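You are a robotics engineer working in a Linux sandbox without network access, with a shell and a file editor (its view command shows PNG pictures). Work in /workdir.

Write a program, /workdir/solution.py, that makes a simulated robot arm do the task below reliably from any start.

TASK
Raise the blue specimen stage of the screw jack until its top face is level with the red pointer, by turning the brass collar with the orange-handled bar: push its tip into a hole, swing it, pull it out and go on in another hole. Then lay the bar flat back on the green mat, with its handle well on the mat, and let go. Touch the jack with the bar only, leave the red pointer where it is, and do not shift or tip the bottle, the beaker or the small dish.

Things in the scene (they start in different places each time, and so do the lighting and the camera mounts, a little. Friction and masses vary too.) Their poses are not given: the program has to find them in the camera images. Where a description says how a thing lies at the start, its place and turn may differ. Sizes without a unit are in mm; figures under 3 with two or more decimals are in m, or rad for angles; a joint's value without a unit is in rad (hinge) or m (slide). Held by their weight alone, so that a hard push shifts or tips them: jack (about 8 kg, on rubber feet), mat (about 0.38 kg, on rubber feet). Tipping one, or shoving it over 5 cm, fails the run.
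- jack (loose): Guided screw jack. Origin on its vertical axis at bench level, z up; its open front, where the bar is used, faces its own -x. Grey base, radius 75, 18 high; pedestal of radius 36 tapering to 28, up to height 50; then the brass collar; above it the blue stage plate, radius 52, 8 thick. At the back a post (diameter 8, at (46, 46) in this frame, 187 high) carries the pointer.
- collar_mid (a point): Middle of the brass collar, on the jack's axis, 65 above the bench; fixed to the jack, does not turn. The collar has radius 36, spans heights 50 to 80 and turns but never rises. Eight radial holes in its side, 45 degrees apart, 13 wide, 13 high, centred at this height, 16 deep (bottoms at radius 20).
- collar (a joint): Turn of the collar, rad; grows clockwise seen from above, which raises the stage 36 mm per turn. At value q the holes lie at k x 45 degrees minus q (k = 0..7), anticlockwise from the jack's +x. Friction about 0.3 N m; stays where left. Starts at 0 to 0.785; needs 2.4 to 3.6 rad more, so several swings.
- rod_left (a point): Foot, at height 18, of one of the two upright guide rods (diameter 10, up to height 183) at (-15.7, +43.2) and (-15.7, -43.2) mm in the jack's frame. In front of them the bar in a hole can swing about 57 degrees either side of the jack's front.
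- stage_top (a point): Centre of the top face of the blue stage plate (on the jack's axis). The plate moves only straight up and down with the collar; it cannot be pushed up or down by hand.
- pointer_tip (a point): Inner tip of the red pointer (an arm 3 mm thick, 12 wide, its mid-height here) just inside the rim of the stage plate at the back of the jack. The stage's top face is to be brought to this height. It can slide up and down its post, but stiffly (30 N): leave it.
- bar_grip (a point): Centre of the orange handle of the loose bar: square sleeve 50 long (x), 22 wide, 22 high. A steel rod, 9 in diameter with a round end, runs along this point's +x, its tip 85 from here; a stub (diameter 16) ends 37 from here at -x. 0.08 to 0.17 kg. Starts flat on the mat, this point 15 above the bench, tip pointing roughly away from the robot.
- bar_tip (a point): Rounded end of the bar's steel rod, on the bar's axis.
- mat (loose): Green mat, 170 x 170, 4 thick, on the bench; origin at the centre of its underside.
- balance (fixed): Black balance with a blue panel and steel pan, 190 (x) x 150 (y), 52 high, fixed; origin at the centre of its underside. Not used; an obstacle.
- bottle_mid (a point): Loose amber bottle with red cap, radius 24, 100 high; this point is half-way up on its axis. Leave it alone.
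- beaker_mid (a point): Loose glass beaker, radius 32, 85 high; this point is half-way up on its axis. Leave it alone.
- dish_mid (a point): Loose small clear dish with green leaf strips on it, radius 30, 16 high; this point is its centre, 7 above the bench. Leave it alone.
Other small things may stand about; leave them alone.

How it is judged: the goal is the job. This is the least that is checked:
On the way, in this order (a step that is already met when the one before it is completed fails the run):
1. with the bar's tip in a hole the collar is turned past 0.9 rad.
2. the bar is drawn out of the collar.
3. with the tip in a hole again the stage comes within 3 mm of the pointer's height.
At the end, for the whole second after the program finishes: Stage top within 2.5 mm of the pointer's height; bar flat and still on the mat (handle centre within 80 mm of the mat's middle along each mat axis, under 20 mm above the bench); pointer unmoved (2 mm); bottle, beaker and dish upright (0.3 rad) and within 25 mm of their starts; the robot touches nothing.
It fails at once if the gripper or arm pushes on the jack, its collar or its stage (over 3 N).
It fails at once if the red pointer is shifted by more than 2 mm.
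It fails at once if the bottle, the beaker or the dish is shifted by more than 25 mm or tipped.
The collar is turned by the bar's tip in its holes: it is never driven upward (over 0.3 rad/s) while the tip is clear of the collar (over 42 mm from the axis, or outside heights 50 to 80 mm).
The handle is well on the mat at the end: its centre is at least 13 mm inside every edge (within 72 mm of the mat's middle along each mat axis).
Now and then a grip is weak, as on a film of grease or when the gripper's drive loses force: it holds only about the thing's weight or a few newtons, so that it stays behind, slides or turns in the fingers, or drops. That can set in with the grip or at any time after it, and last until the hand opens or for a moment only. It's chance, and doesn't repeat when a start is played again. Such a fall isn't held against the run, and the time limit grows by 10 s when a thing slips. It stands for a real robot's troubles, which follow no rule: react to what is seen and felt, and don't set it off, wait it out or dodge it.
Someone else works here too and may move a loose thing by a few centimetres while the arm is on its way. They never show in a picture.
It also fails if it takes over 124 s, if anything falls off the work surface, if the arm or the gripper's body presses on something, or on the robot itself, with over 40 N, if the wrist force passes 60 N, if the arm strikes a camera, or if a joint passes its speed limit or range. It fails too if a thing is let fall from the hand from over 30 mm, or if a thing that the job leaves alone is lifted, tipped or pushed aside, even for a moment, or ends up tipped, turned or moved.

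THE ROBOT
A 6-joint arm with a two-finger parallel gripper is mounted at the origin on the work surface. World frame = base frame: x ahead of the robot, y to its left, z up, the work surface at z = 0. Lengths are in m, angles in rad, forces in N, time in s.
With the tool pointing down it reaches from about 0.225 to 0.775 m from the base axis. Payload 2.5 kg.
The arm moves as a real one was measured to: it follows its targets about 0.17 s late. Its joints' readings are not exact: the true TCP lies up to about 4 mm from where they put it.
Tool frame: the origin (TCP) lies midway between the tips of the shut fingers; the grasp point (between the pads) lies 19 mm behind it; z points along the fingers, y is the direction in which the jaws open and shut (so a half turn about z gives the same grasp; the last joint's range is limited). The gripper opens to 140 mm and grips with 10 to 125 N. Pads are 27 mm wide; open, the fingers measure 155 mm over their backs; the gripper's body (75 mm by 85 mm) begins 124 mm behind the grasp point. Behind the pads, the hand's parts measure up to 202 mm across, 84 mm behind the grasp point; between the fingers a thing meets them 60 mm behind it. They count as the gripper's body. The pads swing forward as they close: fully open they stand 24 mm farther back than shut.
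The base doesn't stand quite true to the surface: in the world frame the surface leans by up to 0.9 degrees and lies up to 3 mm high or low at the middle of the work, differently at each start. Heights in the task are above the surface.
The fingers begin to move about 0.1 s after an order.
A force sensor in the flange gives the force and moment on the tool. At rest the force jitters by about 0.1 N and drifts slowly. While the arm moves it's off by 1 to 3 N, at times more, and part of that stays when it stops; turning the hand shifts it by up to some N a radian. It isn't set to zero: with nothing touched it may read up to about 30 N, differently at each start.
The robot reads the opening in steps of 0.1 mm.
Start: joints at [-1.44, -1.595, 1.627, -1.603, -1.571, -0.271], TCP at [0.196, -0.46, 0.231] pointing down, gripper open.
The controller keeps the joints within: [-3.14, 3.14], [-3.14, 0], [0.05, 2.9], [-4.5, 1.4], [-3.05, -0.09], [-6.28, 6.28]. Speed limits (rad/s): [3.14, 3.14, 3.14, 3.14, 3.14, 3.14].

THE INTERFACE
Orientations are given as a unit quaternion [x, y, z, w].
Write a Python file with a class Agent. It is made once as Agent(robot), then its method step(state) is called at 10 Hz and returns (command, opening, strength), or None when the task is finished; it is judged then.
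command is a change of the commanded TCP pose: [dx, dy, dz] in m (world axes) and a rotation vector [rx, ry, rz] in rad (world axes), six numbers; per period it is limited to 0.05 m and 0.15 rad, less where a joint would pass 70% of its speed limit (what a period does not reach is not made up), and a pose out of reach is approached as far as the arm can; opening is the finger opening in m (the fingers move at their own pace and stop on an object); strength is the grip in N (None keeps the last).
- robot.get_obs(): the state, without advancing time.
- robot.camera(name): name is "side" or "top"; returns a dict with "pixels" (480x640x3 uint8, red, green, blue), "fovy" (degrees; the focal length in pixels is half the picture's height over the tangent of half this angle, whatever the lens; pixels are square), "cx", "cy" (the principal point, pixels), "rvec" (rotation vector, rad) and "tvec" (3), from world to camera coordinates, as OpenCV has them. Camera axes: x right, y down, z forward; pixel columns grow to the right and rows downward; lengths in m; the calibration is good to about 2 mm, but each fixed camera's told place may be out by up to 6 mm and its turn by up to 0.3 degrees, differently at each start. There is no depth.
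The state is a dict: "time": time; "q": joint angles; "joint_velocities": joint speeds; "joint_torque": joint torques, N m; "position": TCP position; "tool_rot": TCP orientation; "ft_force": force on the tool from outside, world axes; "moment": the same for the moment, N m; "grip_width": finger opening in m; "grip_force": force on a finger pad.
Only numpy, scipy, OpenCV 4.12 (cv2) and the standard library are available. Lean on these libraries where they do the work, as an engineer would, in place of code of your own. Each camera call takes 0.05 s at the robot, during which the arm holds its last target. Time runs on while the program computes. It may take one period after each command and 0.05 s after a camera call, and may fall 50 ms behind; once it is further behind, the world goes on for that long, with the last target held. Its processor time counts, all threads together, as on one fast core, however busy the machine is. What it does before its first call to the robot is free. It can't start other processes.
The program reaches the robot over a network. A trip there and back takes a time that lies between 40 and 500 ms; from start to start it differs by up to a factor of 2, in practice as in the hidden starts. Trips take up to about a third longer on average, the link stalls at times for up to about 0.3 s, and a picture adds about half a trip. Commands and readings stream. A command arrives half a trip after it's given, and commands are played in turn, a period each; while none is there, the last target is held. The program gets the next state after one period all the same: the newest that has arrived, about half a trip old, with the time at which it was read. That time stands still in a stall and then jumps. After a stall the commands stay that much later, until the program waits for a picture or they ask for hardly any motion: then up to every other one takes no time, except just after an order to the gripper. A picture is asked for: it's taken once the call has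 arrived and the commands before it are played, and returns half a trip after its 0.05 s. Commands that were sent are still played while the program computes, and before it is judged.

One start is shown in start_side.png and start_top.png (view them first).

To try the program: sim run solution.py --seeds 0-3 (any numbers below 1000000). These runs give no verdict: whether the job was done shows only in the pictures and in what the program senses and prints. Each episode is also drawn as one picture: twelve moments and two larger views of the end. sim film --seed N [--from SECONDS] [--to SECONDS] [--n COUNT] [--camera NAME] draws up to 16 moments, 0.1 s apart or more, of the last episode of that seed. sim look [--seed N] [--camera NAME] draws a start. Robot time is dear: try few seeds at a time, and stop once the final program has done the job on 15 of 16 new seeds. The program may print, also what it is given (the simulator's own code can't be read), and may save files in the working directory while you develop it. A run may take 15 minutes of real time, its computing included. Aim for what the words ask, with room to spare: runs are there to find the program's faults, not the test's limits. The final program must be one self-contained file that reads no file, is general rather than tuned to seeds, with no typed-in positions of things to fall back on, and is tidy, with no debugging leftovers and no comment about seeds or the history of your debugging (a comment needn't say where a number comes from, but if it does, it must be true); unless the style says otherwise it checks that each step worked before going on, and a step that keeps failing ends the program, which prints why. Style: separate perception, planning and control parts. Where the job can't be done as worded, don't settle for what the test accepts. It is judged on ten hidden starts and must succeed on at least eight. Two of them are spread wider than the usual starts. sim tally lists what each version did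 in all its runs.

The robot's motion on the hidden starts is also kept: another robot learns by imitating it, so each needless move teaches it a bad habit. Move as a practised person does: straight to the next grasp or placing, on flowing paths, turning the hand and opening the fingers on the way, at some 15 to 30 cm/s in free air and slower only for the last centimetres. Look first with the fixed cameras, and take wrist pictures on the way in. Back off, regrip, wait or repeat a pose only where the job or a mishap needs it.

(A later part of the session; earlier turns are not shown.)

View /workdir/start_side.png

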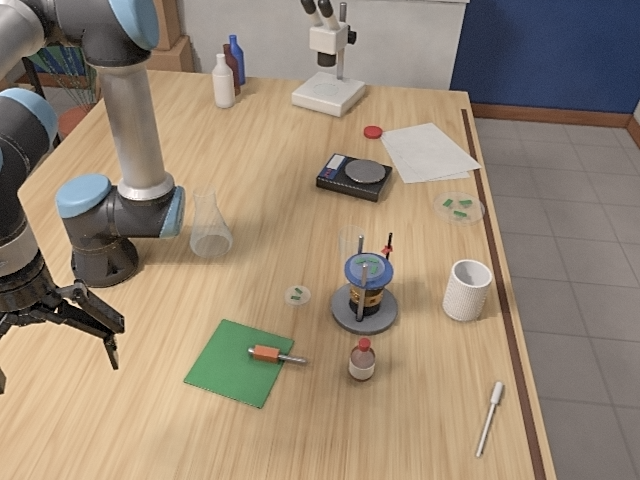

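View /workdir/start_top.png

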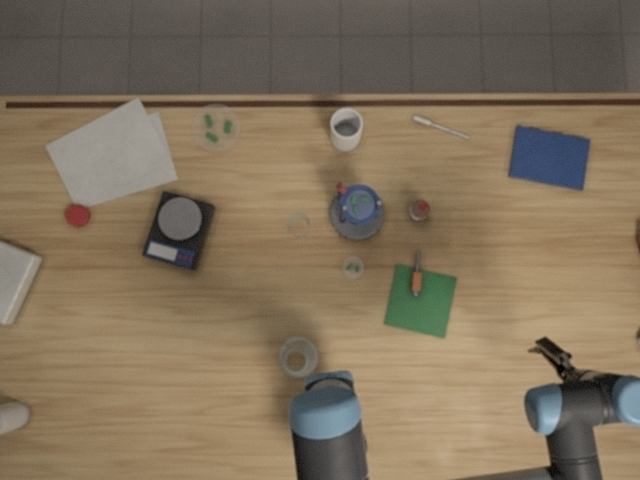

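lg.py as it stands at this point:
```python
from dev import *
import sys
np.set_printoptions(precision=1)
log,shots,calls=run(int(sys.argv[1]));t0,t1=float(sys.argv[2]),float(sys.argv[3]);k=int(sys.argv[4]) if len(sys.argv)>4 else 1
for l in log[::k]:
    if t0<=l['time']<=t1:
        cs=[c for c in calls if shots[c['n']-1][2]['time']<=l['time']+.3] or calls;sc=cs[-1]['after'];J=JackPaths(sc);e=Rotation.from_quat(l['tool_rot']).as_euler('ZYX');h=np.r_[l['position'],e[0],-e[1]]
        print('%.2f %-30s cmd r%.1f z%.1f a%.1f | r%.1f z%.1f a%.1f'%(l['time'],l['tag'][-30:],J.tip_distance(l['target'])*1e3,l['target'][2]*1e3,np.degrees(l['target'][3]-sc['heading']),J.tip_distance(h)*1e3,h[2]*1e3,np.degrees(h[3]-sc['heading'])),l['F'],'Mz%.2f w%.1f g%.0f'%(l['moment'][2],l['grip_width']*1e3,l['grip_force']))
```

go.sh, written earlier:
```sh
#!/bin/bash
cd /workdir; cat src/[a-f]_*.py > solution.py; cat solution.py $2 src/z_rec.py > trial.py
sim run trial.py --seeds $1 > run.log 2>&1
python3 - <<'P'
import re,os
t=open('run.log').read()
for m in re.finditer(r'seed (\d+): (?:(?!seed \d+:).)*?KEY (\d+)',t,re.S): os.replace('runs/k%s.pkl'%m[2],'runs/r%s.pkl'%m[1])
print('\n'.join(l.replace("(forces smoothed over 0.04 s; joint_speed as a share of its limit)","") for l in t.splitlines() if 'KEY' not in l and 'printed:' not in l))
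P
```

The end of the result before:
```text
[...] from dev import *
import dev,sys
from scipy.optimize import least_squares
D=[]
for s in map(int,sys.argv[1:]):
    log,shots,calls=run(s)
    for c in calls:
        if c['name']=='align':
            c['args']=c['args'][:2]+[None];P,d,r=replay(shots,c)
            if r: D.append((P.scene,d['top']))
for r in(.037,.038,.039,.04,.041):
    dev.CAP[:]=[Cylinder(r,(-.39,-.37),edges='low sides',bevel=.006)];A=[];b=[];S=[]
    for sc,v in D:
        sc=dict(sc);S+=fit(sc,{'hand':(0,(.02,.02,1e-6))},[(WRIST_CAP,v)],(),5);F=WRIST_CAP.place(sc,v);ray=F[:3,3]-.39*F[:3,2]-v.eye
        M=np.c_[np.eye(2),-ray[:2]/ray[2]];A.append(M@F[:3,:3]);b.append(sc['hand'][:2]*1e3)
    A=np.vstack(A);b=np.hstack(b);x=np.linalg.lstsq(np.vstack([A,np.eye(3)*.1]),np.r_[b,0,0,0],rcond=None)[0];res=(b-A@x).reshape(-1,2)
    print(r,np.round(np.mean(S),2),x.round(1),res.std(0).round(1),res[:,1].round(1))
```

```bash
cd /workdir && sed -i 's/^CAP=.*/CAP=[Cylinder(0.039, (-0.3956, -0.3756), (-0.0043, -0.0038), edges="low sides", bevel=0.006)]/' src/c_models.py && ./go.sh 5-7
```

```text
seed 5: ran (49.35 s, 1.65 s of it while the program computed)
  peaks : {'wrist_N': 25.96, 'joint_speed': 0.69}
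    locate True bench 0.0016 [-0.0099  0.0101 -0.    ] [-0.0595  0.     -0.    ]
    align True [-0.0043 -0.0054  0.4096] [0.5732 0.0073 0.0667] [0.82 0.86 0.84] rem 3.37 [0.1458 0.1462] hole 0.00 1.47 ['bottle']
    glance 0.0 [-0.0041 -0.0047  0.3822] rem 1.96 hole 0.036 1.15
       expected 1.88 turn 1.50
    glance 0.0 [-0.0023 -0.0054  0.3915] rem 1.15 hole 0.036 1.21
       expected 1.15 turn 0.81
    glance 0.0 [-0.0047 -0.0069  0.3843] rem 0.39 hole 0.026 1.17
       expected 0.34 turn 0.81
    glance 0.0 [-0.0052 -0.0078  0.4027] rem 0.11 hole 0.133 1.10
       expected 0.00 turn 0.39
    inspect_mat True [0.4119 0.2765 0.015 ] [-0.3451  0.      0.    ] [-0.0075  0.0009]
seed 6: ran (32.49 s, 1.53 s of it while the program computed)
  peaks : {'wrist_N': 28.2, 'joint_speed': 0.59}
    locate True bench 0.0024 [ 0.0001  0.0084 -0.    ] [0.0409 0.     0.    ]
    align True [ 0.0059 -0.0035  0.3901] [ 0.666  -0.0314  0.0649] [0.88 0.71 0.85] rem 2.70 [0.147  0.1476] hole -0.01 2.03 ['bottle', 'beaker']
    glance 0.0 [ 0.0053 -0.0056  0.3167] rem 1.04 hole 0.026 2.00
       expected 1.12 turn 1.58
    align True [ 0.0054 -0.0042  0.3937] [ 0.6656 -0.0318  0.066 ] [0.96 0.64 0.77] rem 1.06 [0.147  0.1476 0.1475] hole 0.01 2.00 ['bottle', 'beaker']
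    glance 0.0 [ 0.0031 -0.0046  0.4109] rem 0.10 hole 0.138 1.84
       expected 0.00 turn 1.06
    inspect_mat True [ 0.4618 -0.1996  0.015 ] [-0.353  0.     0.   ] [-0.0113  0.0024]
seed 7: ran (43.04 s, 1.82 s of it while the program computed)
  peaks : {'wrist_N': 16.29, 'joint_speed': 0.61}
    locate True bench -0.0042 [-0.0001  0.0117  0.    ] [-0.0069 -0.     -0.    ]
    align True [ 0.0027 -0.0053  0.3575] [0.6357 0.0688 0.0664] [0.96 0.94 0.87] rem 3.38 [0.1473 0.1483] hole 0.00 2.08 ['bottle']
    glance 0.1 [ 0.0008 -0.0071  0.3352] rem 2.05 hole 0.027 1.85
       expected 2.08 turn 1.30
    align True [ 0.0024 -0.0047  0.3537] [0.6357 0.0679 0.0672] [0.92 0.91 0.77] rem 2.19 [0.1473 0.1483 0.1476] hole 0.00 1.79 ['bottle']
    glance 0.1 [-0.0001 -0.0076  0.3782] rem 0.63 hole 0.045 1.93
       expected 0.61 turn 1.59
    glance 0.1 [-0.0049 -0.0086  0.3609] rem 0.11 hole 0.118 2.04
       expected 0.00 turn 0.63
    inspect_mat True [ 0.385  -0.3675  0.015 ] [-0.3657  0.      0.    ] [-0.02   0.006]
seed 5 drawn, picture: /workdir/pics/film_25_5.png
seed 6 drawn, picture: /workdir/pics/film_25_6.png
seed 7 drawn, picture: /workdir/pics/film_25_7.png
3 run
```

View /workdir/pics/film_25_5.png

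```bash
cd /workdir && python3 lg.py 6 0 40 1
```

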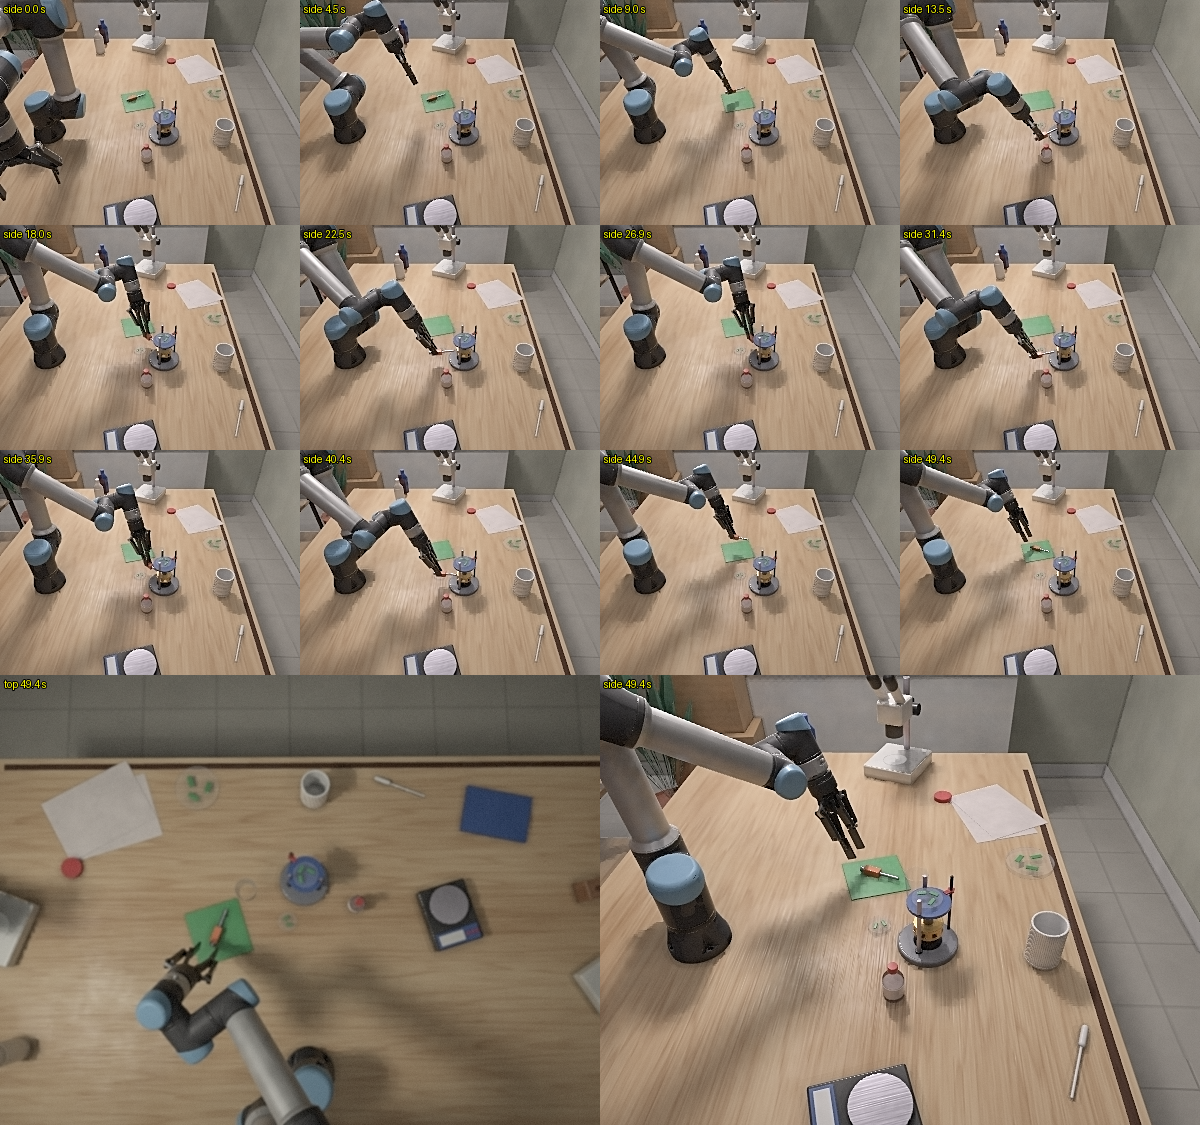

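```text
0.00 look/hold                      cmd r556.4 z231.2 a-62.2 | r556.4 z231.2 a-62.2 [0. 0. 0.] Mz-0.23 w140.0 g0
0.02 look/hold                      cmd r556.4 z231.2 a-62.2 | r556.4 z231.2 a-62.2 [-0.1 -0.4 -0. ] Mz-0.24 w140.0 g0
0.10 pick_up/move/follow            cmd r554.3 z231.1 a-61.8 | r556.4 z231.2 a-62.2 [0. 0. 0.] Mz-0.24 w140.0 g0
1.33 pick_up/move/follow            cmd r541.5 z230.8 a-60.8 | r549.4 z231.2 a-62.2 [-0.2  0.1 -0. ] Mz-0.23 w140.0 g0
1.43 pick_up/move/follow            cmd r531.7 z230.3 a-59.0 | r549.4 z231.2 a-62.2 [0.3 0.  0. ] Mz-0.24 w140.0 g0
1.53 pick_up/move/follow            cmd r517.9 z229.6 a-56.4 | r549.1 z231.2 a-62.2 [ 0.3 -0.8 -0.1] Mz-0.23 w137.7 g0
1.62 pick_up/move/follow            cmd r500.1 z228.7 a-53.2 | r547.5 z231.1 a-61.9 [ 0.2 -0.9 -0.3] Mz-0.23 w115.6 g0
1.73 pick_up/move/follow            cmd r478.6 z227.6 a-49.2 | r543.1 z230.8 a-61.1 [ 0.1 -1.8 -0.9] Mz-0.23 w90.5 g0
1.83 pick_up/move/follow            cmd r455.9 z226.5 a-45.0 | r534.2 z230.4 a-59.4 [-0.3 -2.1 -0.4] Mz-0.24 w63.5 g0
1.93 pick_up/move/follow            cmd r433.2 z225.3 a-40.8 | r523.1 z229.9 a-57.4 [-0.1 -1.5 -0.4] Mz-0.24 w46.3 g0
2.02 pick_up/move/follow            cmd r410.6 z224.1 a-36.6 | r507.3 z229.1 a-54.5 [-0.2 -1.5 -0.2] Mz-0.27 w46.0 g0
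2.12 pick_up/move/follow            cmd r387.9 z222.8 a-32.5 | r487.9 z228.2 a-50.9 [-1.6 -1.5  0.1] Mz-0.27 w46.0 g0
2.22 pick_up/move/follow            cmd r365.3 z221.5 a-28.3 | r468.7 z227.2 a-47.4 [-0.1 -0.6 -1.1] Mz-0.25 w46.0 g0
2.33 pick_up/move/follow            cmd r342.6 z220.1 a-24.1 | r445.5 z226.0 a-43.1 [-0.7 -1.8 -0.9] Mz-0.27 w46.0 g0
2.43 pick_up/move/follow            cmd r320.0 z218.7 a-19.9 | r421.4 z224.7 a-38.7 [-1.1 -2.  -0.7] Mz-0.26 w46.0 g0
2.53 pick_up/move/follow            cmd r297.3 z217.1 a-15.7 | r398.9 z223.5 a-34.5 [-0.8 -0.6  0.5] Mz-0.30 w46.0 g0
2.62 pick_up/move/follow            cmd r276.6 z215.4 a-11.9 | r378.1 z222.3 a-30.7 [-1.8 -0.9  0.5] Mz-0.29 w46.0 g0
2.73 pick_up/move/follow            cmd r259.4 z210.9 a-8.8 | r353.6 z220.8 a-26.2 [-1.4 -0.4 -2. ] Mz-0.28 w46.0 g0
2.81 pick_up/move/follow            cmd r243.8 z197.2 a-6.2 | r336.6 z219.7 a-23.0 [-1.6 -3.5 -0.2] Mz-0.28 w46.0 g0
2.92 pick_up/move/follow            cmd r230.6 z175.1 a-4.4 | r310.4 z217.9 a-18.2 [-2.9 -1.8 -1.9] Mz-0.29 w46.0 g0
3.02 pick_up/move/follow            cmd r221.0 z150.1 a-3.2 | r290.9 z216.3 a-14.6 [-3.4 -1.1 -0.8] Mz-0.25 w46.0 g0
3.12 pick_up/move/follow            cmd r214.2 z125.5 a-2.6 | r270.7 z212.5 a-10.9 [-3.  -0.9  1.3] Mz-0.25 w46.0 g0
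3.22 pick_up/move/follow            cmd r209.8 z104.9 a-2.3 | r255.8 z204.4 a-8.3 [-2.4 -0.2  2. ] Mz-0.25 w46.0 g0
3.30 pick_up/move/follow            cmd r206.9 z88.8 a-2.2 | r243.6 z191.6 a-6.3 [-3.2 -1.5  0.3] Mz-0.23 w46.0 g0
3.42 pick_up/move/follow            cmd r205.1 z77.3 a-2.2 | r228.7 z165.0 a-4.3 [-3.3 -0.2 -0. ] Mz-0.23 w46.0 g0
3.52 pick_up/move/follow            cmd r204.1 z70.4 a-2.2 | r220.0 z141.4 a-3.3 [-1.9 -1.5 -2.4] Mz-0.23 w46.0 g0
3.62 pick_up/move/follow            cmd r203.8 z68.0 a-2.2 | r213.8 z119.4 a-2.7 [-3.8 -1.4 -0.3] Mz-0.24 w46.0 g0
3.72 pick_up/look/hold              cmd r203.8 z68.0 a-2.2 | r209.9 z102.1 a-2.4 [-3.8 -0.5 -1.1] Mz-0.28 w46.0 g0
3.83 pick_up/look/hold              cmd r203.8 z68.0 a-2.2 | r206.7 z85.4 a-2.2 [-3.4 -1.4 -1.5] Mz-0.24 w46.0 g0
3.92 pick_up/follow                 cmd r201.8 z67.6 a-1.8 | r205.2 z76.5 a-2.2 [0. 0. 0.] Mz-0.26 w46.0 g0
4.81 pick_up/follow                 cmd r196.1 z65.8 a-1.0 | r203.8 z68.0 a-2.2 [ 0.1 -0.3 -0. ] Mz-0.25 w46.0 g0
4.91 pick_up/follow                 cmd r188.0 z60.4 a0.0 | r203.8 z68.0 a-2.2 [0.2 0.2 0.3] Mz-0.25 w46.0 g0
5.02 pick_up/follow                 cmd r183.6 z52.1 a0.2 | r203.4 z67.9 a-2.1 [-0.9  0.2  0.5] Mz-0.25 w46.0 g0
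5.11 pick_up/follow                 cmd r181.2 z44.6 a0.2 | r201.7 z67.5 a-1.8 [-0.2 -0.3 -0.7] Mz-0.27 w46.0 g0
5.21 pick_up/follow                 cmd r179.3 z38.4 a0.2 | r197.3 z65.9 a-1.2 [-1.4 -0.1  0.1] Mz-0.27 w46.0 g0
5.31 pick_up/follow                 cmd r178.0 z33.3 a0.2 | r191.6 z62.3 a-0.5 [-0.8  0.7 -0.1] Mz-0.28 w46.0 g0
5.41 pick_up/follow                 cmd r176.9 z29.2 a0.2 | r186.9 z56.5 a-0.1 [ 0.   0.8 -0. ] Mz-0.25 w46.0 g0
5.51 pick_up/follow                 cmd r176.0 z25.9 a0.2 | r183.4 z49.5 a0.1 [-0.2  0.2  0.9] Mz-0.26 w46.0 g0
5.61 pick_up/follow                 cmd r175.4 z23.3 a0.2 | r180.9 z42.8 a0.2 [-0.3  0.2  0.4] Mz-0.24 w46.0 g0
5.71 pick_up/follow                 cmd r174.8 z21.1 a0.2 | r179.1 z37.0 a0.2 [-0.3  0.7 -0.2] Mz-0.27 w46.0 g0
5.82 pick_up/follow                 cmd r174.4 z19.3 a0.2 | r177.7 z31.9 a0.2 [-1.2 -0.   0.1] Mz-0.26 w46.0 g0
5.92 pick_up/follow                 cmd r174.1 z17.9 a0.2 | r176.6 z28.1 a0.2 [-0.1  0.   0.1] Mz-0.25 w46.0 g0
6.02 pick_up/follow                 cmd r173.8 z16.8 a0.2 | r175.8 z25.0 a0.2 [-0.6  0.1 -0.3] Mz-0.25 w46.0 g0
6.11 pick_up/follow                 cmd r173.6 z15.9 a0.2 | r175.2 z22.7 a0.2 [-1.   0.5  0.5] Mz-0.26 w46.0 g0
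6.22 pick_up/follow                 cmd r173.4 z15.4 a0.2 | r174.7 z20.5 a0.2 [-0.2  0.7  0.2] Mz-0.24 w46.0 g0
6.31 pick_up/hold                   cmd r173.4 z15.4 a0.2 | r174.3 z19.0 a0.2 [-0.4  0.4 -0.2] Mz-0.25 w46.0 g0
6.41 pick_up/hold                   cmd r173.4 z15.4 a0.2 | r174.0 z17.6 a0.2 [-1.   0.9 -0.2] Mz-0.26 w46.0 g0
6.49 pick_up/hold                   cmd r173.4 z15.4 a0.2 | r173.8 z16.7 a0.2 [-0.7  0.4 -0.3] Mz-0.26 w46.0 g0
6.61 pick_up/wait_for               cmd r173.4 z15.4 a0.2 | r173.6 z15.8 a0.2 [-0.4  0.2 -0.4] Mz-0.26 w46.0 g0
6.71 pick_up/wait_for               cmd r173.4 z15.4 a0.2 | r173.5 z15.5 a0.2 [-1.   4.3  1.2] Mz0.09 w25.7 g1
6.78 raise_stage/move/follow        cmd r173.4 z17.8 a0.2 | r173.4 z16.0 a0.2 [-2.3  1.2  6.1] Mz-0.19 w16.4 g100
6.91 raise_stage/move/follow        cmd r173.4 z25.1 a0.2 | r173.4 z15.9 a0.2 [-2.8  0.9  6.8] Mz-0.17 w16.4 g100
6.99 raise_stage/move/follow        cmd r173.4 z37.2 a0.2 | r173.4 z16.0 a0.2 [-3.1  1.1  7. ] Mz-0.17 w16.4 g100
7.12 raise_stage/move/follow        cmd r173.1 z54.1 a0.3 | r173.4 z16.0 a0.2 [0.1 0.6 0.4] Mz-0.29 w16.4 g99
7.21 raise_stage/move/follow        cmd r172.6 z75.9 a0.5 | r173.5 z16.9 a0.2 [-0.5 -0.3 -2.2] Mz-0.24 w16.4 g99
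7.31 raise_stage/move/follow        cmd r171.2 z100.7 a1.1 | r173.4 z21.6 a0.2 [-0.3  0.7 -1.8] Mz-0.25 w16.4 g99
7.41 raise_stage/move/follow        cmd r168.1 z120.6 a2.2 | r173.4 z30.7 a0.2 [ 0.2  0.1 -1.8] Mz-0.23 w16.4 g99
7.51 raise_stage/move/follow        cmd r163.1 z132.4 a4.2 | r173.3 z44.5 a0.3 [-0.5 -0.2 -3.1] Mz-0.25 w16.4 g99
7.61 raise_stage/move/follow        cmd r157.0 z134.8 a6.6 | r172.9 z63.0 a0.4 [-0.8 -0.5 -2.5] Mz-0.26 w16.4 g99
7.71 raise_stage/move/follow        cmd r149.8 z131.4 a9.4 | r171.8 z85.0 a0.8 [-0.2  0.9 -1. ] Mz-0.28 w16.4 g99
7.82 raise_stage/move/follow        cmd r140.3 z125.3 a13.0 | r169.3 z107.7 a1.8 [ 0.2 -0.3 -0.9] Mz-0.25 w16.4 g99
7.91 raise_stage/move/follow        cmd r128.8 z117.1 a17.5 | r165.7 z122.0 a3.2 [-0.4 -1.  -0.4] Mz-0.27 w16.4 g99
8.02 raise_stage/move/follow        cmd r118.5 z109.5 a21.5 | r159.9 z130.5 a5.4 [ 0.1 -0.6 -1.2] Mz-0.24 w16.4 g99
8.10 raise_stage/move/follow        cmd r110.5 z103.3 a24.6 | r154.3 z131.3 a7.5 [-1.5 -1.6 -0.7] Mz-0.25 w16.4 g99
8.19 raise_stage/move/follow        cmd r104.7 z98.8 a26.8 | r146.9 z128.6 a10.4 [-1.1 -0.7 -0.1] Mz-0.25 w16.4 g99
8.31 raise_stage/move/follow        cmd r101.2 z96.1 a28.2 | r135.2 z121.5 a14.8 [-1.2 -1.3 -1.5] Mz-0.22 w16.4 g99
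8.41 raise_stage/move/follow        cmd r100.0 z95.1 a28.6 | r124.9 z114.3 a18.8 [-1.1  0.5 -1.6] Mz-0.18 w16.4 g99
8.51 raise_stage/align/look/hold    cmd r100.0 z95.1 a28.6 | r116.0 z107.6 a22.2 [-1.1  0.4 -1.5] Mz-0.18 w16.4 g99
8.62 raise_stage/align/look/hold    cmd r100.0 z95.1 a28.6 | r108.6 z101.8 a25.2 [-1.   0.  -1.2] Mz-0.18 w16.4 g99
8.72 raise_stage/insert/follow      cmd r98.7 z94.2 a29.1 | r104.0 z98.1 a27.0 [0. 0. 0.] Mz-0.17 w16.4 g99
9.93 raise_stage/insert/follow      cmd r101.0 z91.4 a30.5 | r105.8 z95.0 a28.7 [ 0.2 -0.1  0.1] Mz-0.19 w16.4 g99
10.03 raise_stage/insert/follow      cmd r94.9 z86.9 a32.6 | r105.8 z95.0 a28.7 [ 0.5 -0.1  0. ] Mz-0.19 w16.4 g99
10.13 raise_stage/insert/follow      cmd r86.3 z80.5 a35.5 | r105.6 z94.8 a28.8 [-0.2  0.4  0.5] Mz-0.18 w16.4 g99
10.23 raise_stage/insert/follow      cmd r76.6 z73.6 a38.7 | r104.5 z94.0 a29.2 [-0.   0.4  0.5] Mz-0.17 w16.4 g99
10.32 raise_stage/insert/follow      cmd r67.4 z67.5 a41.5 | r101.8 z92.2 a30.2 [-1.3  1.2 -0. ] Mz-0.20 w16.4 g99
10.43 raise_stage/insert/follow      cmd r60.1 z63.3 a43.5 | r96.3 z88.2 a32.1 [-0.7  1.1  0.1] Mz-0.15 w16.4 g99
10.48 raise_stage/insert/follow      cmd r54.8 z61.5 a44.4 | r92.8 z85.6 a33.3 [0.4 1.8 0.7] Mz-0.14 w16.4 g99
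10.62 raise_stage/insert/follow      cmd r49.0 z61.4 a44.4 | r81.9 z77.7 a36.9 [-0.5 -0.1  0.5] Mz-0.18 w16.4 g99
10.72 raise_stage/insert/follow      cmd r44.2 z61.4 a44.4 | r73.3 z71.6 a39.7 [ 0.1 -0.7 -1. ] Mz-0.20 w16.4 g99
10.83 raise_stage/insert/follow      cmd r41.0 z61.4 a44.4 | r67.6 z67.7 a41.4 [-1.1 -0.4  0.3] Mz-0.14 w16.4 g99
10.93 raise_stage/insert/follow      cmd r38.9 z61.4 a44.4 | r62.3 z64.8 a42.8 [-0.7  0.   0.6] Mz-0.16 w16.4 g99
11.03 raise_stage/insert/follow      cmd r37.5 z61.4 a44.4 | r56.7 z62.6 a43.7 [-1.2  0.8  1. ] Mz-0.17 w16.4 g99
11.12 raise_stage/insert/follow      cmd r36.6 z61.4 a44.4 | r51.1 z61.7 a44.2 [-0.9 -0.2  0.4] Mz-0.13 w16.4 g99
11.22 raise_stage/insert/follow      cmd r35.7 z61.4 a44.4 | r46.6 z61.5 a44.3 [ 0.1 -0.5  0.6] Mz-0.13 w16.4 g99
11.33 raise_stage/insert/follow      cmd r34.9 z61.4 a44.4 | r42.3 z61.4 a44.3 [-0.4  0.   0. ] Mz-0.14 w16.4 g99
11.41 raise_stage/insert/follow      cmd r34.0 z61.4 a44.4 | r40.4 z61.3 a44.4 [-0.9  0.2  0.3] Mz-0.14 w16.4 g99
11.52 raise_stage/insert/follow      cmd r33.1 z61.4 a44.4 | r38.4 z61.3 a44.4 [-0.3  0.   0.4] Mz-0.13 w16.4 g99
11.62 raise_stage/insert/follow      cmd r32.3 z61.4 a44.4 | r37.1 z61.3 a44.4 [-0.5 -0.2 -0.3] Mz-0.12 w16.4 g99
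11.72 raise_stage/insert/follow      cmd r31.4 z61.4 a44.4 | r36.1 z61.3 a44.4 [-0.4 -0.3  0.4] Mz-0.13 w16.4 g99
11.83 raise_stage/insert/follow      cmd r30.5 z61.4 a44.4 | r35.1 z61.3 a44.4 [-0.7 -0.3  0. ] Mz-0.13 w16.4 g99
11.93 raise_stage/insert/follow      cmd r29.4 z61.4 a44.4 | r34.3 z61.3 a44.4 [-0.9 -0.5  0.2] Mz-0.15 w16.4 g99
12.03 raise_stage/insert/follow      cmd r28.1 z61.4 a44.4 | r33.4 z61.3 a44.4 [-0.8  0.7  0.1] Mz-0.14 w16.4 g99
12.12 raise_stage/insert/follow      cmd r28.1 z61.4 a44.4 | r32.6 z61.3 a44.4 [-1.2  0.2  0.2] Mz-0.15 w16.4 g99
12.22 raise_stage/insert/follow      cmd r26.4 z61.4 a44.4 | r31.8 z61.3 a44.4 [-1.2  0.1 -0.1] Mz-0.15 w16.4 g99
12.22 raise_stage/insert/follow      cmd r26.4 z61.4 a44.4 | r31.7 z61.3 a44.4 [-1.1  0.1  0. ] Mz-0.15 w16.4 g99
12.43 raise_stage/insert/follow      cmd r25.0 z61.4 a44.4 | r29.6 z61.3 a44.4 [-1.  -0.2  0.6] Mz-0.13 w16.4 g99
12.52 raise_stage/stroke/follow      cmd r25.0 z61.4 a43.7 | r28.8 z61.3 a44.4 [-0.9 -0.4  0.6] Mz-0.15 w16.4 g99
12.63 raise_stage/stroke/follow      cmd r25.0 z61.4 a41.7 | r27.9 z61.3 a44.4 [-1.1 -0.9  0.8] Mz-0.15 w16.4 g99
12.73 raise_stage/stroke/follow      cmd r25.0 z61.4 a38.4 | r27.0 z61.3 a44.4 [-1.1 -0.4  0. ] Mz-0.14 w16.4 g99
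12.82 raise_stage/stroke/follow      cmd r25.0 z61.4 a33.8 | r26.4 z61.3 a44.4 [-0.7 -0.2  0.1] Mz-0.13 w16.4 g99
12.93 raise_stage/stroke/follow      cmd r25.0 z61.4 a28.9 | r25.6 z61.3 a44.2 [-1.  -0.1 -0.1] Mz-0.15 w16.4 g99
13.02 raise_stage/stroke/follow      cmd r25.0 z61.4 a24.0 | r25.3 z61.3 a43.6 [-0.2 -0.6 -0.8] Mz-0.16 w16.4 g99
13.12 raise_stage/stroke/follow      cmd r25.0 z61.4 a19.1 | r25.1 z61.3 a41.8 [ 0.3 -1.2 -0.1] Mz-0.23 w16.4 g99
13.22 raise_stage/stroke/follow      cmd r25.0 z61.4 a14.3 | r25.1 z61.4 a38.9 [-1.  -7.7 -0.7] Mz-1.36 w16.4 g99
13.32 raise_stage/stroke/follow      cmd r25.0 z61.4 a9.4 | r25.2 z61.6 a35.2 [ -2.1 -11.7  -2.3] Mz-2.18 w16.4 g99
13.43 raise_stage/stroke/follow      cmd r25.0 z61.4 a4.5 | r25.1 z61.6 a30.3 [ -2.3 -10.3  -0.9] Mz-2.22 w16.4 g99
13.53 raise_stage/stroke/follow      cmd r25.0 z61.4 a-0.4 | r25.0 z61.5 a25.5 [-2.5 -9.7 -0.5] Mz-2.27 w16.4 g99
13.63 raise_stage/stroke/follow      cmd r25.0 z61.4 a-5.3 | r24.9 z61.4 a20.3 [-0.5 -9.8 -0.1] Mz-2.26 w16.4 g99
13.71 raise_stage/stroke/follow      cmd r25.0 z61.4 a-10.1 | r24.9 z61.3 a16.6 [ -2.  -10.1  -0.7] Mz-2.29 w16.4 g99
13.82 raise_stage/stroke/follow      cmd r25.0 z61.4 a-15.0 | r24.9 z61.2 a10.9 [ -1.  -10.3   0.3] Mz-2.30 w16.4 g99
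13.93 raise_stage/stroke/follow      cmd r25.0 z61.4 a-19.9 | r24.9 z61.0 a5.6 [-1.9 -9.5 -0.9] Mz-2.32 w16.4 g99
14.03 raise_stage/stroke/follow      cmd r25.0 z61.4 a-24.8 | r24.9 z61.0 a1.1 [-1.5 -9.5 -0.7] Mz-2.32 w16.4 g99
14.12 raise_stage/stroke/follow      cmd r25.0 z61.4 a-29.7 | r24.9 z60.8 a-3.8 [-1.4 -9.2  0.6] Mz-2.32 w16.4 g99
14.22 raise_stage/stroke/follow      cmd r25.0 z61.4 a-34.5 | r24.9 z60.7 a-8.6 [-1.6 -9.5  0. ] Mz-2.35 w16.4 g99
14.32 raise_stage/stroke/follow      cmd r25.0 z61.4 a-39.4 | r24.8 z60.7 a-13.1 [-1.7 -7.9  0.2] Mz-2.34 w16.4 g99
14.43 raise_stage/stroke/follow      cmd r25.0 z61.4 a-44.0 | r24.8 z60.6 a-18.8 [-1.5 -7.6 -0.4] Mz-2.36 w16.4 g99
14.53 raise_stage/stroke/follow      cmd r25.0 z61.4 a-47.3 | r24.7 z60.6 a-23.3 [-1.5 -8.6  0.9] Mz-2.35 w16.4 g99
14.59 raise_stage/stroke/follow      cmd r25.0 z61.4 a-49.3 | r24.7 z60.5 a-26.5 [-1.3 -7.6  0.5] Mz-2.37 w16.4 g99
14.59 raise_stage/stroke/follow      cmd r25.0 z61.4 a-50.0 | r24.7 z60.5 a-26.5 [-1.3 -7.6  0.5] Mz-2.37 w16.4 g99
14.83 raise_stage/stroke/follow      cmd r25.7 z61.4 a-49.4 | r24.5 z60.5 a-38.2 [-0.6 -8.  -0.1] Mz-2.38 w16.4 g99
14.93 raise_stage/stroke/follow      cmd r27.3 z61.4 a-48.1 | r24.5 z60.6 a-41.6 [ 1.6 -6.5 -1.9] Mz-2.27 w16.4 g99
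15.03 raise_stage/stroke/follow      cmd r29.5 z61.4 a-46.9 | r24.7 z60.6 a-43.5 [ 2.  -8.4 -0.5] Mz-2.29 w16.4 g99
15.13 raise_stage/stroke/follow      cmd r33.0 z61.4 a-46.1 | r24.6 z60.6 a-46.0 [ 1.8 -5.8 -1.3] Mz-2.32 w16.4 g99
15.22 raise_stage/stroke/follow      cmd r38.1 z61.4 a-46.0 | r24.6 z60.7 a-47.8 [ 2.6 -6.  -0.7] Mz-2.28 w16.4 g99
15.31 raise_stage/stroke/follow      cmd r45.8 z61.4 a-46.0 | r24.6 z60.8 a-49.0 [ 3.4 -6.6 -0.7] Mz-2.24 w16.4 g99
15.43 raise_stage/stroke/follow      cmd r50.0 z61.4 a-45.8 | r25.2 z60.8 a-49.2 [ 2. -5.  0.] Mz-2.13 w16.4 g99
15.52 raise_stage/stroke/follow      cmd r52.2 z61.4 a-44.2 | r26.2 z60.8 a-48.7 [ 2.6 -4.8  0.6] Mz-1.87 w16.4 g99
15.62 raise_stage/stroke/follow      cmd r53.9 z61.4 a-41.3 | r28.3 z61.0 a-47.6 [ 1.9 -1.9  0.4] Mz-1.40 w16.4 g99
15.72 raise_stage/stroke/follow      cmd r55.2 z61.4 a-37.2 | r31.3 z61.1 a-46.7 [ 1.3  1.2 -0.2] Mz-0.96 w16.4 g99
15.83 raise_stage/stroke/follow      cmd r56.2 z61.4 a-31.9 | r36.3 z61.3 a-46.2 [ 2.4  3.3 -0.5] Mz-0.24 w16.4 g99
15.91 raise_stage/stroke/follow      cmd r57.0 z61.4 a-25.5 | r40.9 z61.3 a-46.1 [ 1.2  4.1 -0.6] Mz-0.24 w16.4 g99
16.02 raise_stage/stroke/follow      cmd r57.6 z61.4 a-18.6 | r47.0 z61.3 a-45.8 [0.9 3.9 0.4] Mz-0.20 w16.4 g99
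16.11 raise_stage/stroke/follow      cmd r57.9 z61.4 a-11.7 | r49.9 z61.3 a-44.9 [0.4 4.4 0.9] Mz-0.20 w16.4 g99
16.23 raise_stage/stroke/follow      cmd r58.0 z61.4 a-4.8 | r52.7 z61.3 a-42.2 [1.2 4.3 1. ] Mz-0.21 w16.4 g99
16.32 raise_stage/stroke/follow      cmd r58.0 z61.4 a2.0 | r54.0 z61.3 a-39.0 [ 0.9  3.8 -0.5] Mz-0.23 w16.4 g99
16.43 raise_stage/stroke/follow      cmd r57.9 z61.4 a8.9 | r55.0 z61.2 a-34.0 [0.9 5.  0. ] Mz-0.22 w16.4 g99
16.53 raise_stage/stroke/follow      cmd r57.7 z61.4 a15.8 | r55.7 z61.0 a-28.2 [0.5 2.9 1. ] Mz-0.26 w16.4 g99
16.63 raise_stage/stroke/follow      cmd r57.4 z61.4 a22.7 | r56.3 z60.9 a-21.8 [2.2 2.2 0.2] Mz-0.24 w16.4 g99
16.73 raise_stage/stroke/follow      cmd r56.9 z61.4 a29.2 | r56.8 z60.7 a-15.0 [ 1.4  2.3 -0.7] Mz-0.23 w16.4 g99
16.83 raise_stage/stroke/follow      cmd r56.2 z61.4 a34.6 | r57.2 z60.5 a-8.2 [ 0.2  3.1 -0.1] Mz-0.27 w16.4 g99
16.93 raise_stage/stroke/follow      cmd r55.4 z61.4 a38.8 | r57.2 z60.4 a-1.9 [0.8 1.8 1.6] Mz-0.25 w16.4 g99
17.02 raise_stage/stroke/follow      cmd r54.4 z61.4 a41.7 | r57.2 z60.4 a4.4 [-0.9  0.1 -0.2] Mz-0.23 w16.4 g99
17.05 raise_stage/stroke/follow      cmd r53.2 z61.4 a43.5 | r57.1 z60.4 a6.7 [-0.  1. -0.] Mz-0.22 w16.4 g99
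17.22 raise_stage/stroke/follow      cmd r52.0 z61.4 a44.0 | r56.5 z60.5 a18.2 [-0.6  1.1 -0.3] Mz-0.22 w16.4 g99
17.33 raise_stage/stroke/look/hold   cmd r52.0 z61.4 a44.0 | r56.0 z60.8 a25.8 [-0.1  1.6 -1.1] Mz-0.17 w16.4 g99
17.43 raise_stage/stroke/look/hold   cmd r52.0 z61.4 a44.0 | r55.7 z61.0 a31.1 [-0.1  1.5 -0.2] Mz-0.21 w16.4 g99
17.53 /stroke/look_again/move/follow cmd r54.2 z61.5 a44.0 | r55.2 z61.2 a36.2 [0. 0. 0.] Mz-0.19 w16.4 g99
18.16 /stroke/look_again/move/follow cmd r60.5 z62.5 a43.5 | r52.1 z61.3 a44.0 [-0.2 -0.5 -0.2] Mz-0.15 w16.4 g99
18.27 /stroke/look_again/move/follow cmd r69.1 z65.5 a41.9 | r52.1 z61.3 a44.0 [-0.3 -0.1 -0.3] Mz-0.13 w16.4 g99
18.36 /stroke/look_again/move/follow cmd r78.4 z70.8 a39.2 | r52.3 z61.3 a44.0 [-0.3  0.3  0. ] Mz-0.13 w16.4 g99
18.46 /stroke/look_again/move/follow cmd r87.1 z77.9 a35.6 | r54.1 z61.5 a43.9 [ 0.7 -0.1 -0.5] Mz-0.13 w16.4 g99
18.54 /stroke/look_again/move/follow cmd r93.2 z83.8 a32.6 | r57.7 z62.0 a43.6 [ 0.9 -0.7 -0.2] Mz-0.15 w16.4 g99
18.65 /stroke/look_again/move/follow cmd r97.1 z88.0 a30.4 | r65.2 z64.3 a42.4 [ 0.8 -1.9 -0.6] Mz-0.16 w16.4 g99
18.77 /stroke/look_again/move/follow cmd r99.3 z90.6 a29.1 | r75.0 z69.5 a39.9 [ 0.5 -1.  -0.6] Mz-0.16 w16.4 g99
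18.86 /stroke/look_again/move/follow cmd r100.0 z91.4 a28.6 | r82.5 z75.0 a37.1 [-0.2 -0.7 -0.1] Mz-0.14 w16.4 g99
18.96 oke/look_again/align/look/hold cmd r100.0 z91.4 a28.6 | r89.3 z80.9 a34.2 [-0.2  0.1 -0.2] Mz-0.14 w16.4 g99
19.07 oke/look_again/align/look/hold cmd r100.0 z91.4 a28.6 | r94.5 z85.8 a31.7 [1.2 0.6 0.4] Mz-0.12 w16.4 g99
19.17 raise_stage/insert/follow      cmd r99.0 z90.6 a29.1 | r97.4 z88.8 a30.1 [0. 0. 0.] Mz-0.12 w16.4 g99
20.15 raise_stage/insert/follow      cmd r95.0 z88.3 a30.4 | r99.0 z91.3 a28.6 [0.3 0.3 0.3] Mz-0.16 w16.4 g99
20.15 raise_stage/insert/follow      cmd r89.9 z84.3 a32.7 | r99.0 z91.3 a28.6 [0.3 0.3 0.3] Mz-0.16 w16.4 g99
20.37 raise_stage/insert/follow      cmd r82.7 z78.7 a35.8 | r98.9 z91.2 a28.7 [-0.1  0.5 -0.1] Mz-0.16 w16.4 g99
20.47 raise_stage/insert/follow      cmd r74.6 z72.8 a39.2 | r98.4 z90.8 a28.9 [-0.3  0.6  0.5] Mz-0.18 w16.4 g99
20.56 raise_stage/insert/follow      cmd r66.9 z67.6 a42.2 | r97.5 z90.1 a29.3 [-1.1  0.4  1.7] Mz-0.16 w16.4 g99
20.66 raise_stage/insert/follow      cmd r60.3 z63.7 a44.3 | r94.8 z88.2 a30.5 [-0.6  1.7 -0.4] Mz-0.14 w16.4 g99
20.77 raise_stage/insert/follow      cmd r55.2 z61.8 a45.4 | r89.6 z84.4 a32.8 [-1.   1.1  1.1] Mz-0.15 w16.4 g99
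20.87 raise_stage/insert/follow      cmd r49.7 z61.8 a45.5 | r83.0 z79.5 a35.6 [-1.6 -0.2  1. ] Mz-0.16 w16.4 g99
20.95 raise_stage/insert/follow      cmd r44.6 z61.8 a45.5 | r76.8 z75.0 a38.1 [-0.3  1.1  0.5] Mz-0.16 w16.4 g99
21.05 raise_stage/insert/follow      cmd r41.2 z61.8 a45.5 | r69.5 z69.8 a41.0 [-2.  -0.7 -0.6] Mz-0.18 w16.4 g99
21.17 raise_stage/insert/follow      cmd r39.1 z61.8 a45.5 | r61.9 z65.0 a43.6 [-1.1  0.3 -0.1] Mz-0.16 w16.4 g99
21.27 raise_stage/insert/follow      cmd r37.6 z61.8 a45.5 | r56.2 z62.8 a44.8 [-0.8  0.6  0. ] Mz-0.16 w16.4 g99
21.35 raise_stage/insert/follow      cmd r36.7 z61.8 a45.5 | r51.7 z62.0 a45.2 [-1.1  0.6  0.2] Mz-0.13 w16.4 g99
21.46 raise_stage/insert/follow      cmd r35.8 z61.8 a45.5 | r46.3 z61.8 a45.4 [-0.9  0.9  0.5] Mz-0.16 w16.4 g99
21.56 raise_stage/insert/follow      cmd r34.9 z61.8 a45.5 | r42.6 z61.7 a45.4 [-1.6  0.3 -0.1] Mz-0.14 w16.4 g99
21.66 raise_stage/insert/follow      cmd r34.1 z61.8 a45.5 | r40.0 z61.6 a45.5 [-0.8  0.2  0.3] Mz-0.12 w16.4 g99
21.77 raise_stage/insert/follow      cmd r33.2 z61.8 a45.5 | r38.2 z61.6 a45.5 [-1.4  0.6  0.6] Mz-0.12 w16.4 g99
21.84 raise_stage/insert/follow      cmd r32.3 z61.8 a45.5 | r37.3 z61.6 a45.5 [-1.3  0.3  0. ] Mz-0.12 w16.4 g99
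21.96 raise_stage/insert/follow      cmd r31.4 z61.8 a45.5 | r36.1 z61.6 a45.5 [-1.   1.1 -0.5] Mz-0.14 w16.4 g99
22.05 raise_stage/insert/follow      cmd r30.5 z61.8 a45.5 | r35.3 z61.6 a45.5 [-1.1  0.5 -0.3] Mz-0.15 w16.4 g99
22.15 raise_stage/insert/follow      cmd r29.4 z61.8 a45.5 | r34.4 z61.6 a45.5 [-1.7  0.5  0.2] Mz-0.13 w16.4 g99
22.26 raise_stage/insert/follow      cmd r28.1 z61.8 a45.5 | r33.4 z61.6 a45.5 [-1.1  0.6  0.1] Mz-0.13 w16.4 g99
22.37 raise_stage/insert/follow      cmd r28.1 z61.8 a45.5 | r32.5 z61.6 a45.5 [-1.5  0.6  0. ] Mz-0.15 w16.4 g99
22.44 raise_stage/insert/follow      cmd r26.4 z61.8 a45.5 | r31.8 z61.6 a45.5 [-1.7  0.8  0.2] Mz-0.14 w16.4 g99
22.56 raise_stage/insert/follow      cmd r26.4 z61.8 a45.5 | r30.8 z61.6 a45.5 [-1.8  1.  -0.5] Mz-0.14 w16.4 g99
22.66 raise_stage/insert/follow      cmd r25.0 z61.8 a45.5 | r29.7 z61.6 a45.5 [-1.6  1.2 -1.2] Mz-0.14 w16.4 g99
22.75 raise_stage/stroke/follow      cmd r25.0 z61.8 a44.8 | r28.8 z61.6 a45.5 [-1.2  0.5 -0.9] Mz-0.15 w16.4 g99
22.86 raise_stage/stroke/follow      cmd r25.0 z61.8 a42.8 | r28.0 z61.6 a45.5 [-1.2  1.1 -0.6] Mz-0.14 w16.4 g99
22.95 raise_stage/stroke/follow      cmd r25.0 z61.8 a39.5 | r27.1 z61.6 a45.5 [-1.4  0.8 -0.2] Mz-0.13 w16.4 g99
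23.07 raise_stage/stroke/follow      cmd r25.0 z61.8 a34.9 | r26.3 z61.6 a45.5 [-1.9  0.5  0.1] Mz-0.13 w16.4 g99
23.16 raise_stage/stroke/follow      cmd r25.0 z61.8 a30.0 | r25.6 z61.6 a45.3 [-1.4  0.2 -0. ] Mz-0.14 w16.4 g99
23.24 raise_stage/stroke/follow      cmd r25.0 z61.8 a25.2 | r25.3 z61.6 a44.7 [-1.8 -0.7  0.2] Mz-0.17 w16.4 g99
23.33 raise_stage/stroke/follow      cmd r25.0 z61.8 a20.3 | r25.1 z61.6 a43.3 [-1.2 -0.5 -0.1] Mz-0.17 w16.4 g99
23.46 raise_stage/stroke/follow      cmd r25.0 z61.8 a15.4 | r25.1 z61.7 a39.7 [-0.5 -6.6 -0.2] Mz-1.30 w16.4 g99
23.57 raise_stage/stroke/follow      cmd r25.0 z61.8 a10.6 | r25.2 z61.9 a35.2 [ -2.2 -10.   -0.2] Mz-2.21 w16.4 g99
23.67 raise_stage/stroke/follow      cmd r25.0 z61.8 a5.7 | r25.1 z61.9 a30.6 [ -3.  -10.6  -0.5] Mz-2.25 w16.4 g99
23.76 raise_stage/stroke/follow      cmd r25.0 z61.8 a0.8 | r25.0 z61.8 a26.3 [ -2.6 -10.8  -0.5] Mz-2.25 w16.4 g99
23.87 raise_stage/stroke/follow      cmd r25.0 z61.8 a-4.0 | r24.9 z61.7 a21.0 [-2.9 -9.3  0.3] Mz-2.28 w16.4 g99
23.96 raise_stage/stroke/follow      cmd r25.0 z61.8 a-8.9 | r24.9 z61.6 a16.5 [-2.4 -9.7 -0.8] Mz-2.29 w16.4 g99
24.05 raise_stage/stroke/follow      cmd r25.0 z61.8 a-13.5 | r24.9 z61.5 a12.1 [ -1.3 -10.2  -0.2] Mz-2.30 w16.4 g99
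24.17 raise_stage/stroke/follow      cmd r25.0 z61.8 a-16.8 | r24.9 z61.4 a6.4 [-2.8 -9.8  0.4] Mz-2.35 w16.4 g99
24.24 raise_stage/stroke/follow      cmd r25.0 z61.8 a-18.8 | r24.9 z61.3 a2.7 [ -1.9 -10.2  -0. ] Mz-2.33 w16.4 g99
24.37 raise_stage/stroke/follow      cmd r25.0 z61.8 a-19.5 | r24.9 z61.1 a-3.4 [-1.6 -9.3  0.5] Mz-2.34 w16.4 g99
24.47 raise_stage/stroke/follow      cmd r25.6 z61.8 a-18.9 | r24.9 z61.0 a-8.2 [-2.5 -9.3 -0.7] Mz-2.35 w16.4 g99
24.55 raise_stage/stroke/follow      cmd r27.1 z61.8 a-17.7 | r25.0 z61.0 a-11.8 [-2.2 -8.8 -0.6] Mz-2.33 w16.4 g99
24.66 raise_stage/stroke/follow      cmd r29.2 z61.8 a-16.6 | r25.0 z61.0 a-15.6 [ -1.6 -10.5  -1. ] Mz-2.81 w16.4 g99
24.77 raise_stage/stroke/follow      cmd r32.3 z61.8 a-15.6 | r25.1 z61.0 a-18.0 [ -1.6 -12.9  -1.3] Mz-3.16 w16.4 g99
24.86 raise_stage/stroke/follow      cmd r36.9 z61.8 a-15.5 | r25.2 z61.1 a-18.8 [  1.2 -13.1  -1.1] Mz-3.24 w16.4 g99
24.97 raise_stage/stroke/follow      cmd r44.4 z61.8 a-15.5 | r25.6 z61.4 a-18.7 [  3.7 -11.9  -0.6] Mz-2.97 w16.4 g99
25.06 raise_stage/stroke/follow      cmd r55.0 z62.8 a-15.5 | r26.8 z61.5 a-17.9 [ 2.5 -9.3  0.3] Mz-2.66 w16.4 g99
25.15 raise_stage/stroke/follow      cmd r67.7 z67.8 a-15.5 | r28.6 z61.6 a-17.0 [ 2.4 -7.2  0.2] Mz-2.27 w16.4 g99
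25.26 raise_stage/stroke/follow      cmd r77.4 z72.6 a-15.5 | r31.8 z61.6 a-16.1 [ 1.9 -5.2  0.3] Mz-1.81 w16.4 g99
25.36 raise_stage/stroke/follow      cmd r83.1 z75.7 a-15.5 | r36.8 z61.6 a-15.7 [1.  2.6 0.3] Mz-0.22 w16.4 g99
25.47 raise_stage/stroke/follow      cmd r85.0 z76.8 a-15.5 | r44.7 z61.9 a-15.5 [1.9 1.9 0.2] Mz-0.22 w16.4 g99
25.57 raise_stage/stroke/look/hold   cmd r85.0 z76.8 a-15.5 | r54.7 z63.7 a-15.5 [ 2.   2.1 -0.6] Mz-0.25 w16.4 g99
25.67 raise_stage/stroke/look/hold   cmd r85.0 z76.8 a-15.5 | r65.6 z67.5 a-15.5 [ 0.9  1.7 -0.5] Mz-0.23 w16.4 g99
25.76 put_down/move/follow           cmd r86.1 z77.7 a-15.5 | r74.0 z71.3 a-15.5 [0. 0. 0.] Mz-0.23 w16.4 g99
26.40 put_down/move/follow           cmd r89.5 z80.3 a-15.4 | r85.1 z76.6 a-15.5 [ 0.3 -0.2 -0.2] Mz-0.25 w16.4 g99
26.49 put_down/move/follow           cmd r95.0 z84.7 a-15.4 | r85.1 z76.6 a-15.5 [ 0.1 -0.2  0.1] Mz-0.26 w16.4 g99
26.59 put_down/move/follow           cmd r102.5 z90.6 a-15.4 | r85.3 z76.7 a-15.5 [ 0.2  0.2 -0.2] Mz-0.23 w16.4 g99
26.69 put_down/move/follow           cmd r111.9 z97.8 a-15.4 | r86.3 z77.5 a-15.4 [0.7 1.1 0.3] Mz-0.23 w16.4 g99
26.79 put_down/move/follow           cmd r122.8 z106.2 a-15.4 | r89.0 z79.6 a-15.4 [-0.1  1.3  1.3] Mz-0.22 w16.4 g99
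26.90 put_down/move/follow           cmd r133.8 z114.6 a-15.4 | r93.7 z83.6 a-15.4 [-0.3  0.7 -0.3] Mz-0.22 w16.4 g99
26.98 put_down/move/follow           cmd r144.4 z122.2 a-15.3 | r98.6 z87.6 a-15.4 [ 0.1  1.1 -0.7] Mz-0.21 w16.4 g99
27.10 put_down/move/follow           cmd r154.0 z128.8 a-15.3 | r107.2 z94.7 a-15.4 [-0.7  2.3 -0.3] Mz-0.20 w16.4 g99
27.19 put_down/move/follow           cmd r161.5 z133.4 a-15.3 | r115.4 z101.4 a-15.4 [-0.6  1.1  0.5] Mz-0.22 w16.4 g99
27.29 put_down/move/follow           cmd r166.8 z134.9 a-15.3 | r125.4 z109.3 a-15.4 [-0.4 -0.4  1.1] Mz-0.23 w16.4 g99
27.40 put_down/move/follow           cmd r171.8 z130.6 a-15.3 | r136.5 z117.6 a-15.3 [-1.1  0.5 -0.3] Mz-0.28 w16.4 g99
27.50 put_down/move/follow           cmd r176.2 z118.0 a-15.3 | r146.4 z124.5 a-15.3 [-0.6  0.4 -0.6] Mz-0.28 w16.4 g99
27.60 put_down/move/follow           cmd r178.6 z100.8 a-15.3 | r155.0 z129.9 a-15.3 [0.4 0.6 0.7] Mz-0.29 w16.4 g99
27.69 put_down/move/follow           cmd r179.7 z83.8 a-15.3 | r161.4 z132.7 a-15.3 [-1.   0.2  0.2] Mz-0.29 w16.4 g99
27.79 put_down/move/follow           cmd r180.3 z69.9 a-15.3 | r167.1 z131.5 a-15.3 [-0.8 -0.4  1.2] Mz-0.29 w16.4 g99
27.89 put_down/move/follow           cmd r180.6 z58.6 a-15.3 | r172.1 z123.8 a-15.3 [-0.3 -1.4  1.9] Mz-0.31 w16.4 g99
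27.99 put_down/move/follow           cmd r180.7 z49.4 a-15.3 | r175.9 z110.3 a-15.3 [ 1.  -1.4  1.2] Mz-0.30 w16.4 g99
28.08 put_down/move/follow           cmd r180.8 z42.0 a-15.3 | r178.1 z95.8 a-15.3 [-0.2  0.4  1.5] Mz-0.29 w16.4 g99
28.19 put_down/move/follow           cmd r180.9 z36.1 a-15.3 | r179.6 z79.5 a-15.3 [ 0.1 -0.2  1. ] Mz-0.27 w16.4 g99
28.29 put_down/move/follow           cmd r180.9 z31.2 a-15.3 | r180.2 z66.6 a-15.3 [0.4 0.2 0.7] Mz-0.28 w16.4 g99
28.40 put_down/move/follow           cmd r181.0 z27.3 a-15.3 | r180.6 z55.2 a-15.3 [0.  0.1 0.6] Mz-0.26 w16.4 g99
28.49 put_down/follow                cmd r181.0 z24.2 a-15.3 | r180.8 z47.4 a-15.3 [0.3 0.6 0.3] Mz-0.25 w16.4 g99
28.58 put_down/follow                cmd r181.0 z21.6 a-15.3 | r180.9 z40.9 a-15.3 [ 0.2 -0.5  0.9] Mz-0.24 w16.4 g99
28.69 put_down/follow                cmd r181.0 z19.6 a-15.3 | r180.9 z34.7 a-15.3 [-0.6 -0.2 -0.3] Mz-0.26 w16.4 g99
28.78 put_down/follow                cmd r181.0 z17.9 a-15.3 | r181.0 z30.4 a-15.3 [0.3 0.5 0.9] Mz-0.25 w16.4 g99
28.88 put_down/follow                cmd r181.0 z16.6 a-15.3 | r181.0 z26.7 a-15.3 [-0.6 -0.6  0.5] Mz-0.25 w16.4 g99
28.99 put_down/follow                cmd r181.0 z15.6 a-15.3 | r181.0 z23.4 a-15.3 [-0.7 -0.7  0.7] Mz-0.24 w16.4 g99
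29.10 put_down/follow                cmd r181.0 z15.0 a-15.3 | r181.0 z20.8 a-15.3 [ 0.  -0.3 -0.1] Mz-0.26 w16.4 g99
29.19 put_down/follow                cmd r181.0 z14.5 a-15.3 | r181.0 z19.0 a-15.3 [ 0.  -0.5  0.6] Mz-0.26 w16.4 g99
29.27 put_down/hold                  cmd r181.0 z14.5 a-15.3 | r181.0 z17.7 a-15.3 [-0.4 -0.9  0.5] Mz-0.25 w16.4 g99
29.39 put_down/let_go/hold           cmd r181.0 z14.5 a-15.3 | r180.9 z17.0 a-15.3 [-4.3  1.1 15.3] Mz-0.19 w16.4 g101
29.49 put_down/let_go/hold           cmd r181.0 z14.5 a-15.3 | r180.8 z16.8 a-15.2 [-6.2  0.8 22. ] Mz-0.16 w16.4 g102
29.58 put_down/let_go/hold           cmd r181.0 z14.5 a-15.3 | r180.7 z16.7 a-15.2 [-6.8  1.8 26.6] Mz-0.13 w16.4 g102
29.68 put_down/let_go/follow         cmd r181.4 z16.5 a-15.3 | r180.7 z16.6 a-15.2 [-8.6  1.8 28.9] Mz-0.09 w16.4 g102
29.80 put_down/let_go/follow         cmd r182.7 z22.4 a-15.3 | r181.0 z14.9 a-15.3 [-0.4 -0.1  1.8] Mz-0.26 w38.8 g0
29.89 put_down/let_go/follow         cmd r185.4 z31.8 a-15.3 | r181.0 z14.6 a-15.3 [-0.5  0.1  2.4] Mz-0.27 w46.0 g0
29.99 put_down/let_go/follow         cmd r189.8 z44.4 a-15.3 | r181.0 z14.6 a-15.3 [-0.5  0.2  2.3] Mz-0.27 w46.0 g0
30.10 put_down/let_go/follow         cmd r195.2 z56.0 a-15.3 | r181.4 z16.1 a-15.3 [-0.1  0.3  0.5] Mz-0.27 w46.0 g0
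30.18 put_down/let_go/follow         cmd r199.5 z63.7 a-15.3 | r182.1 z19.3 a-15.3 [-0.4  0.3  0. ] Mz-0.25 w46.0 g0
30.27 put_down/let_go/follow         cmd r202.3 z68.1 a-15.3 | r183.7 z25.5 a-15.3 [ 0.8 -0.2  1.4] Mz-0.24 w46.0 g0
30.40 put_down/let_go/follow         cmd r203.2 z69.5 a-15.3 | r187.9 z38.1 a-15.3 [-0.4 -0.1  1.7] Mz-0.26 w46.0 g0
30.48 look/hold                      cmd r203.2 z69.5 a-15.3 | r191.6 z47.5 a-15.3 [-0.  -0.5  1.5] Mz-0.23 w46.0 g0
30.57 look/hold                      cmd r203.2 z69.5 a-15.3 | r195.7 z56.5 a-15.3 [-1.  -0.   1.3] Mz-0.23 w46.0 g0
30.69                                cmd r203.2 z69.5 a-15.3 | r199.9 z64.2 a-15.3 [0. 0. 0.] Mz-0.24 w46.0 g0
```

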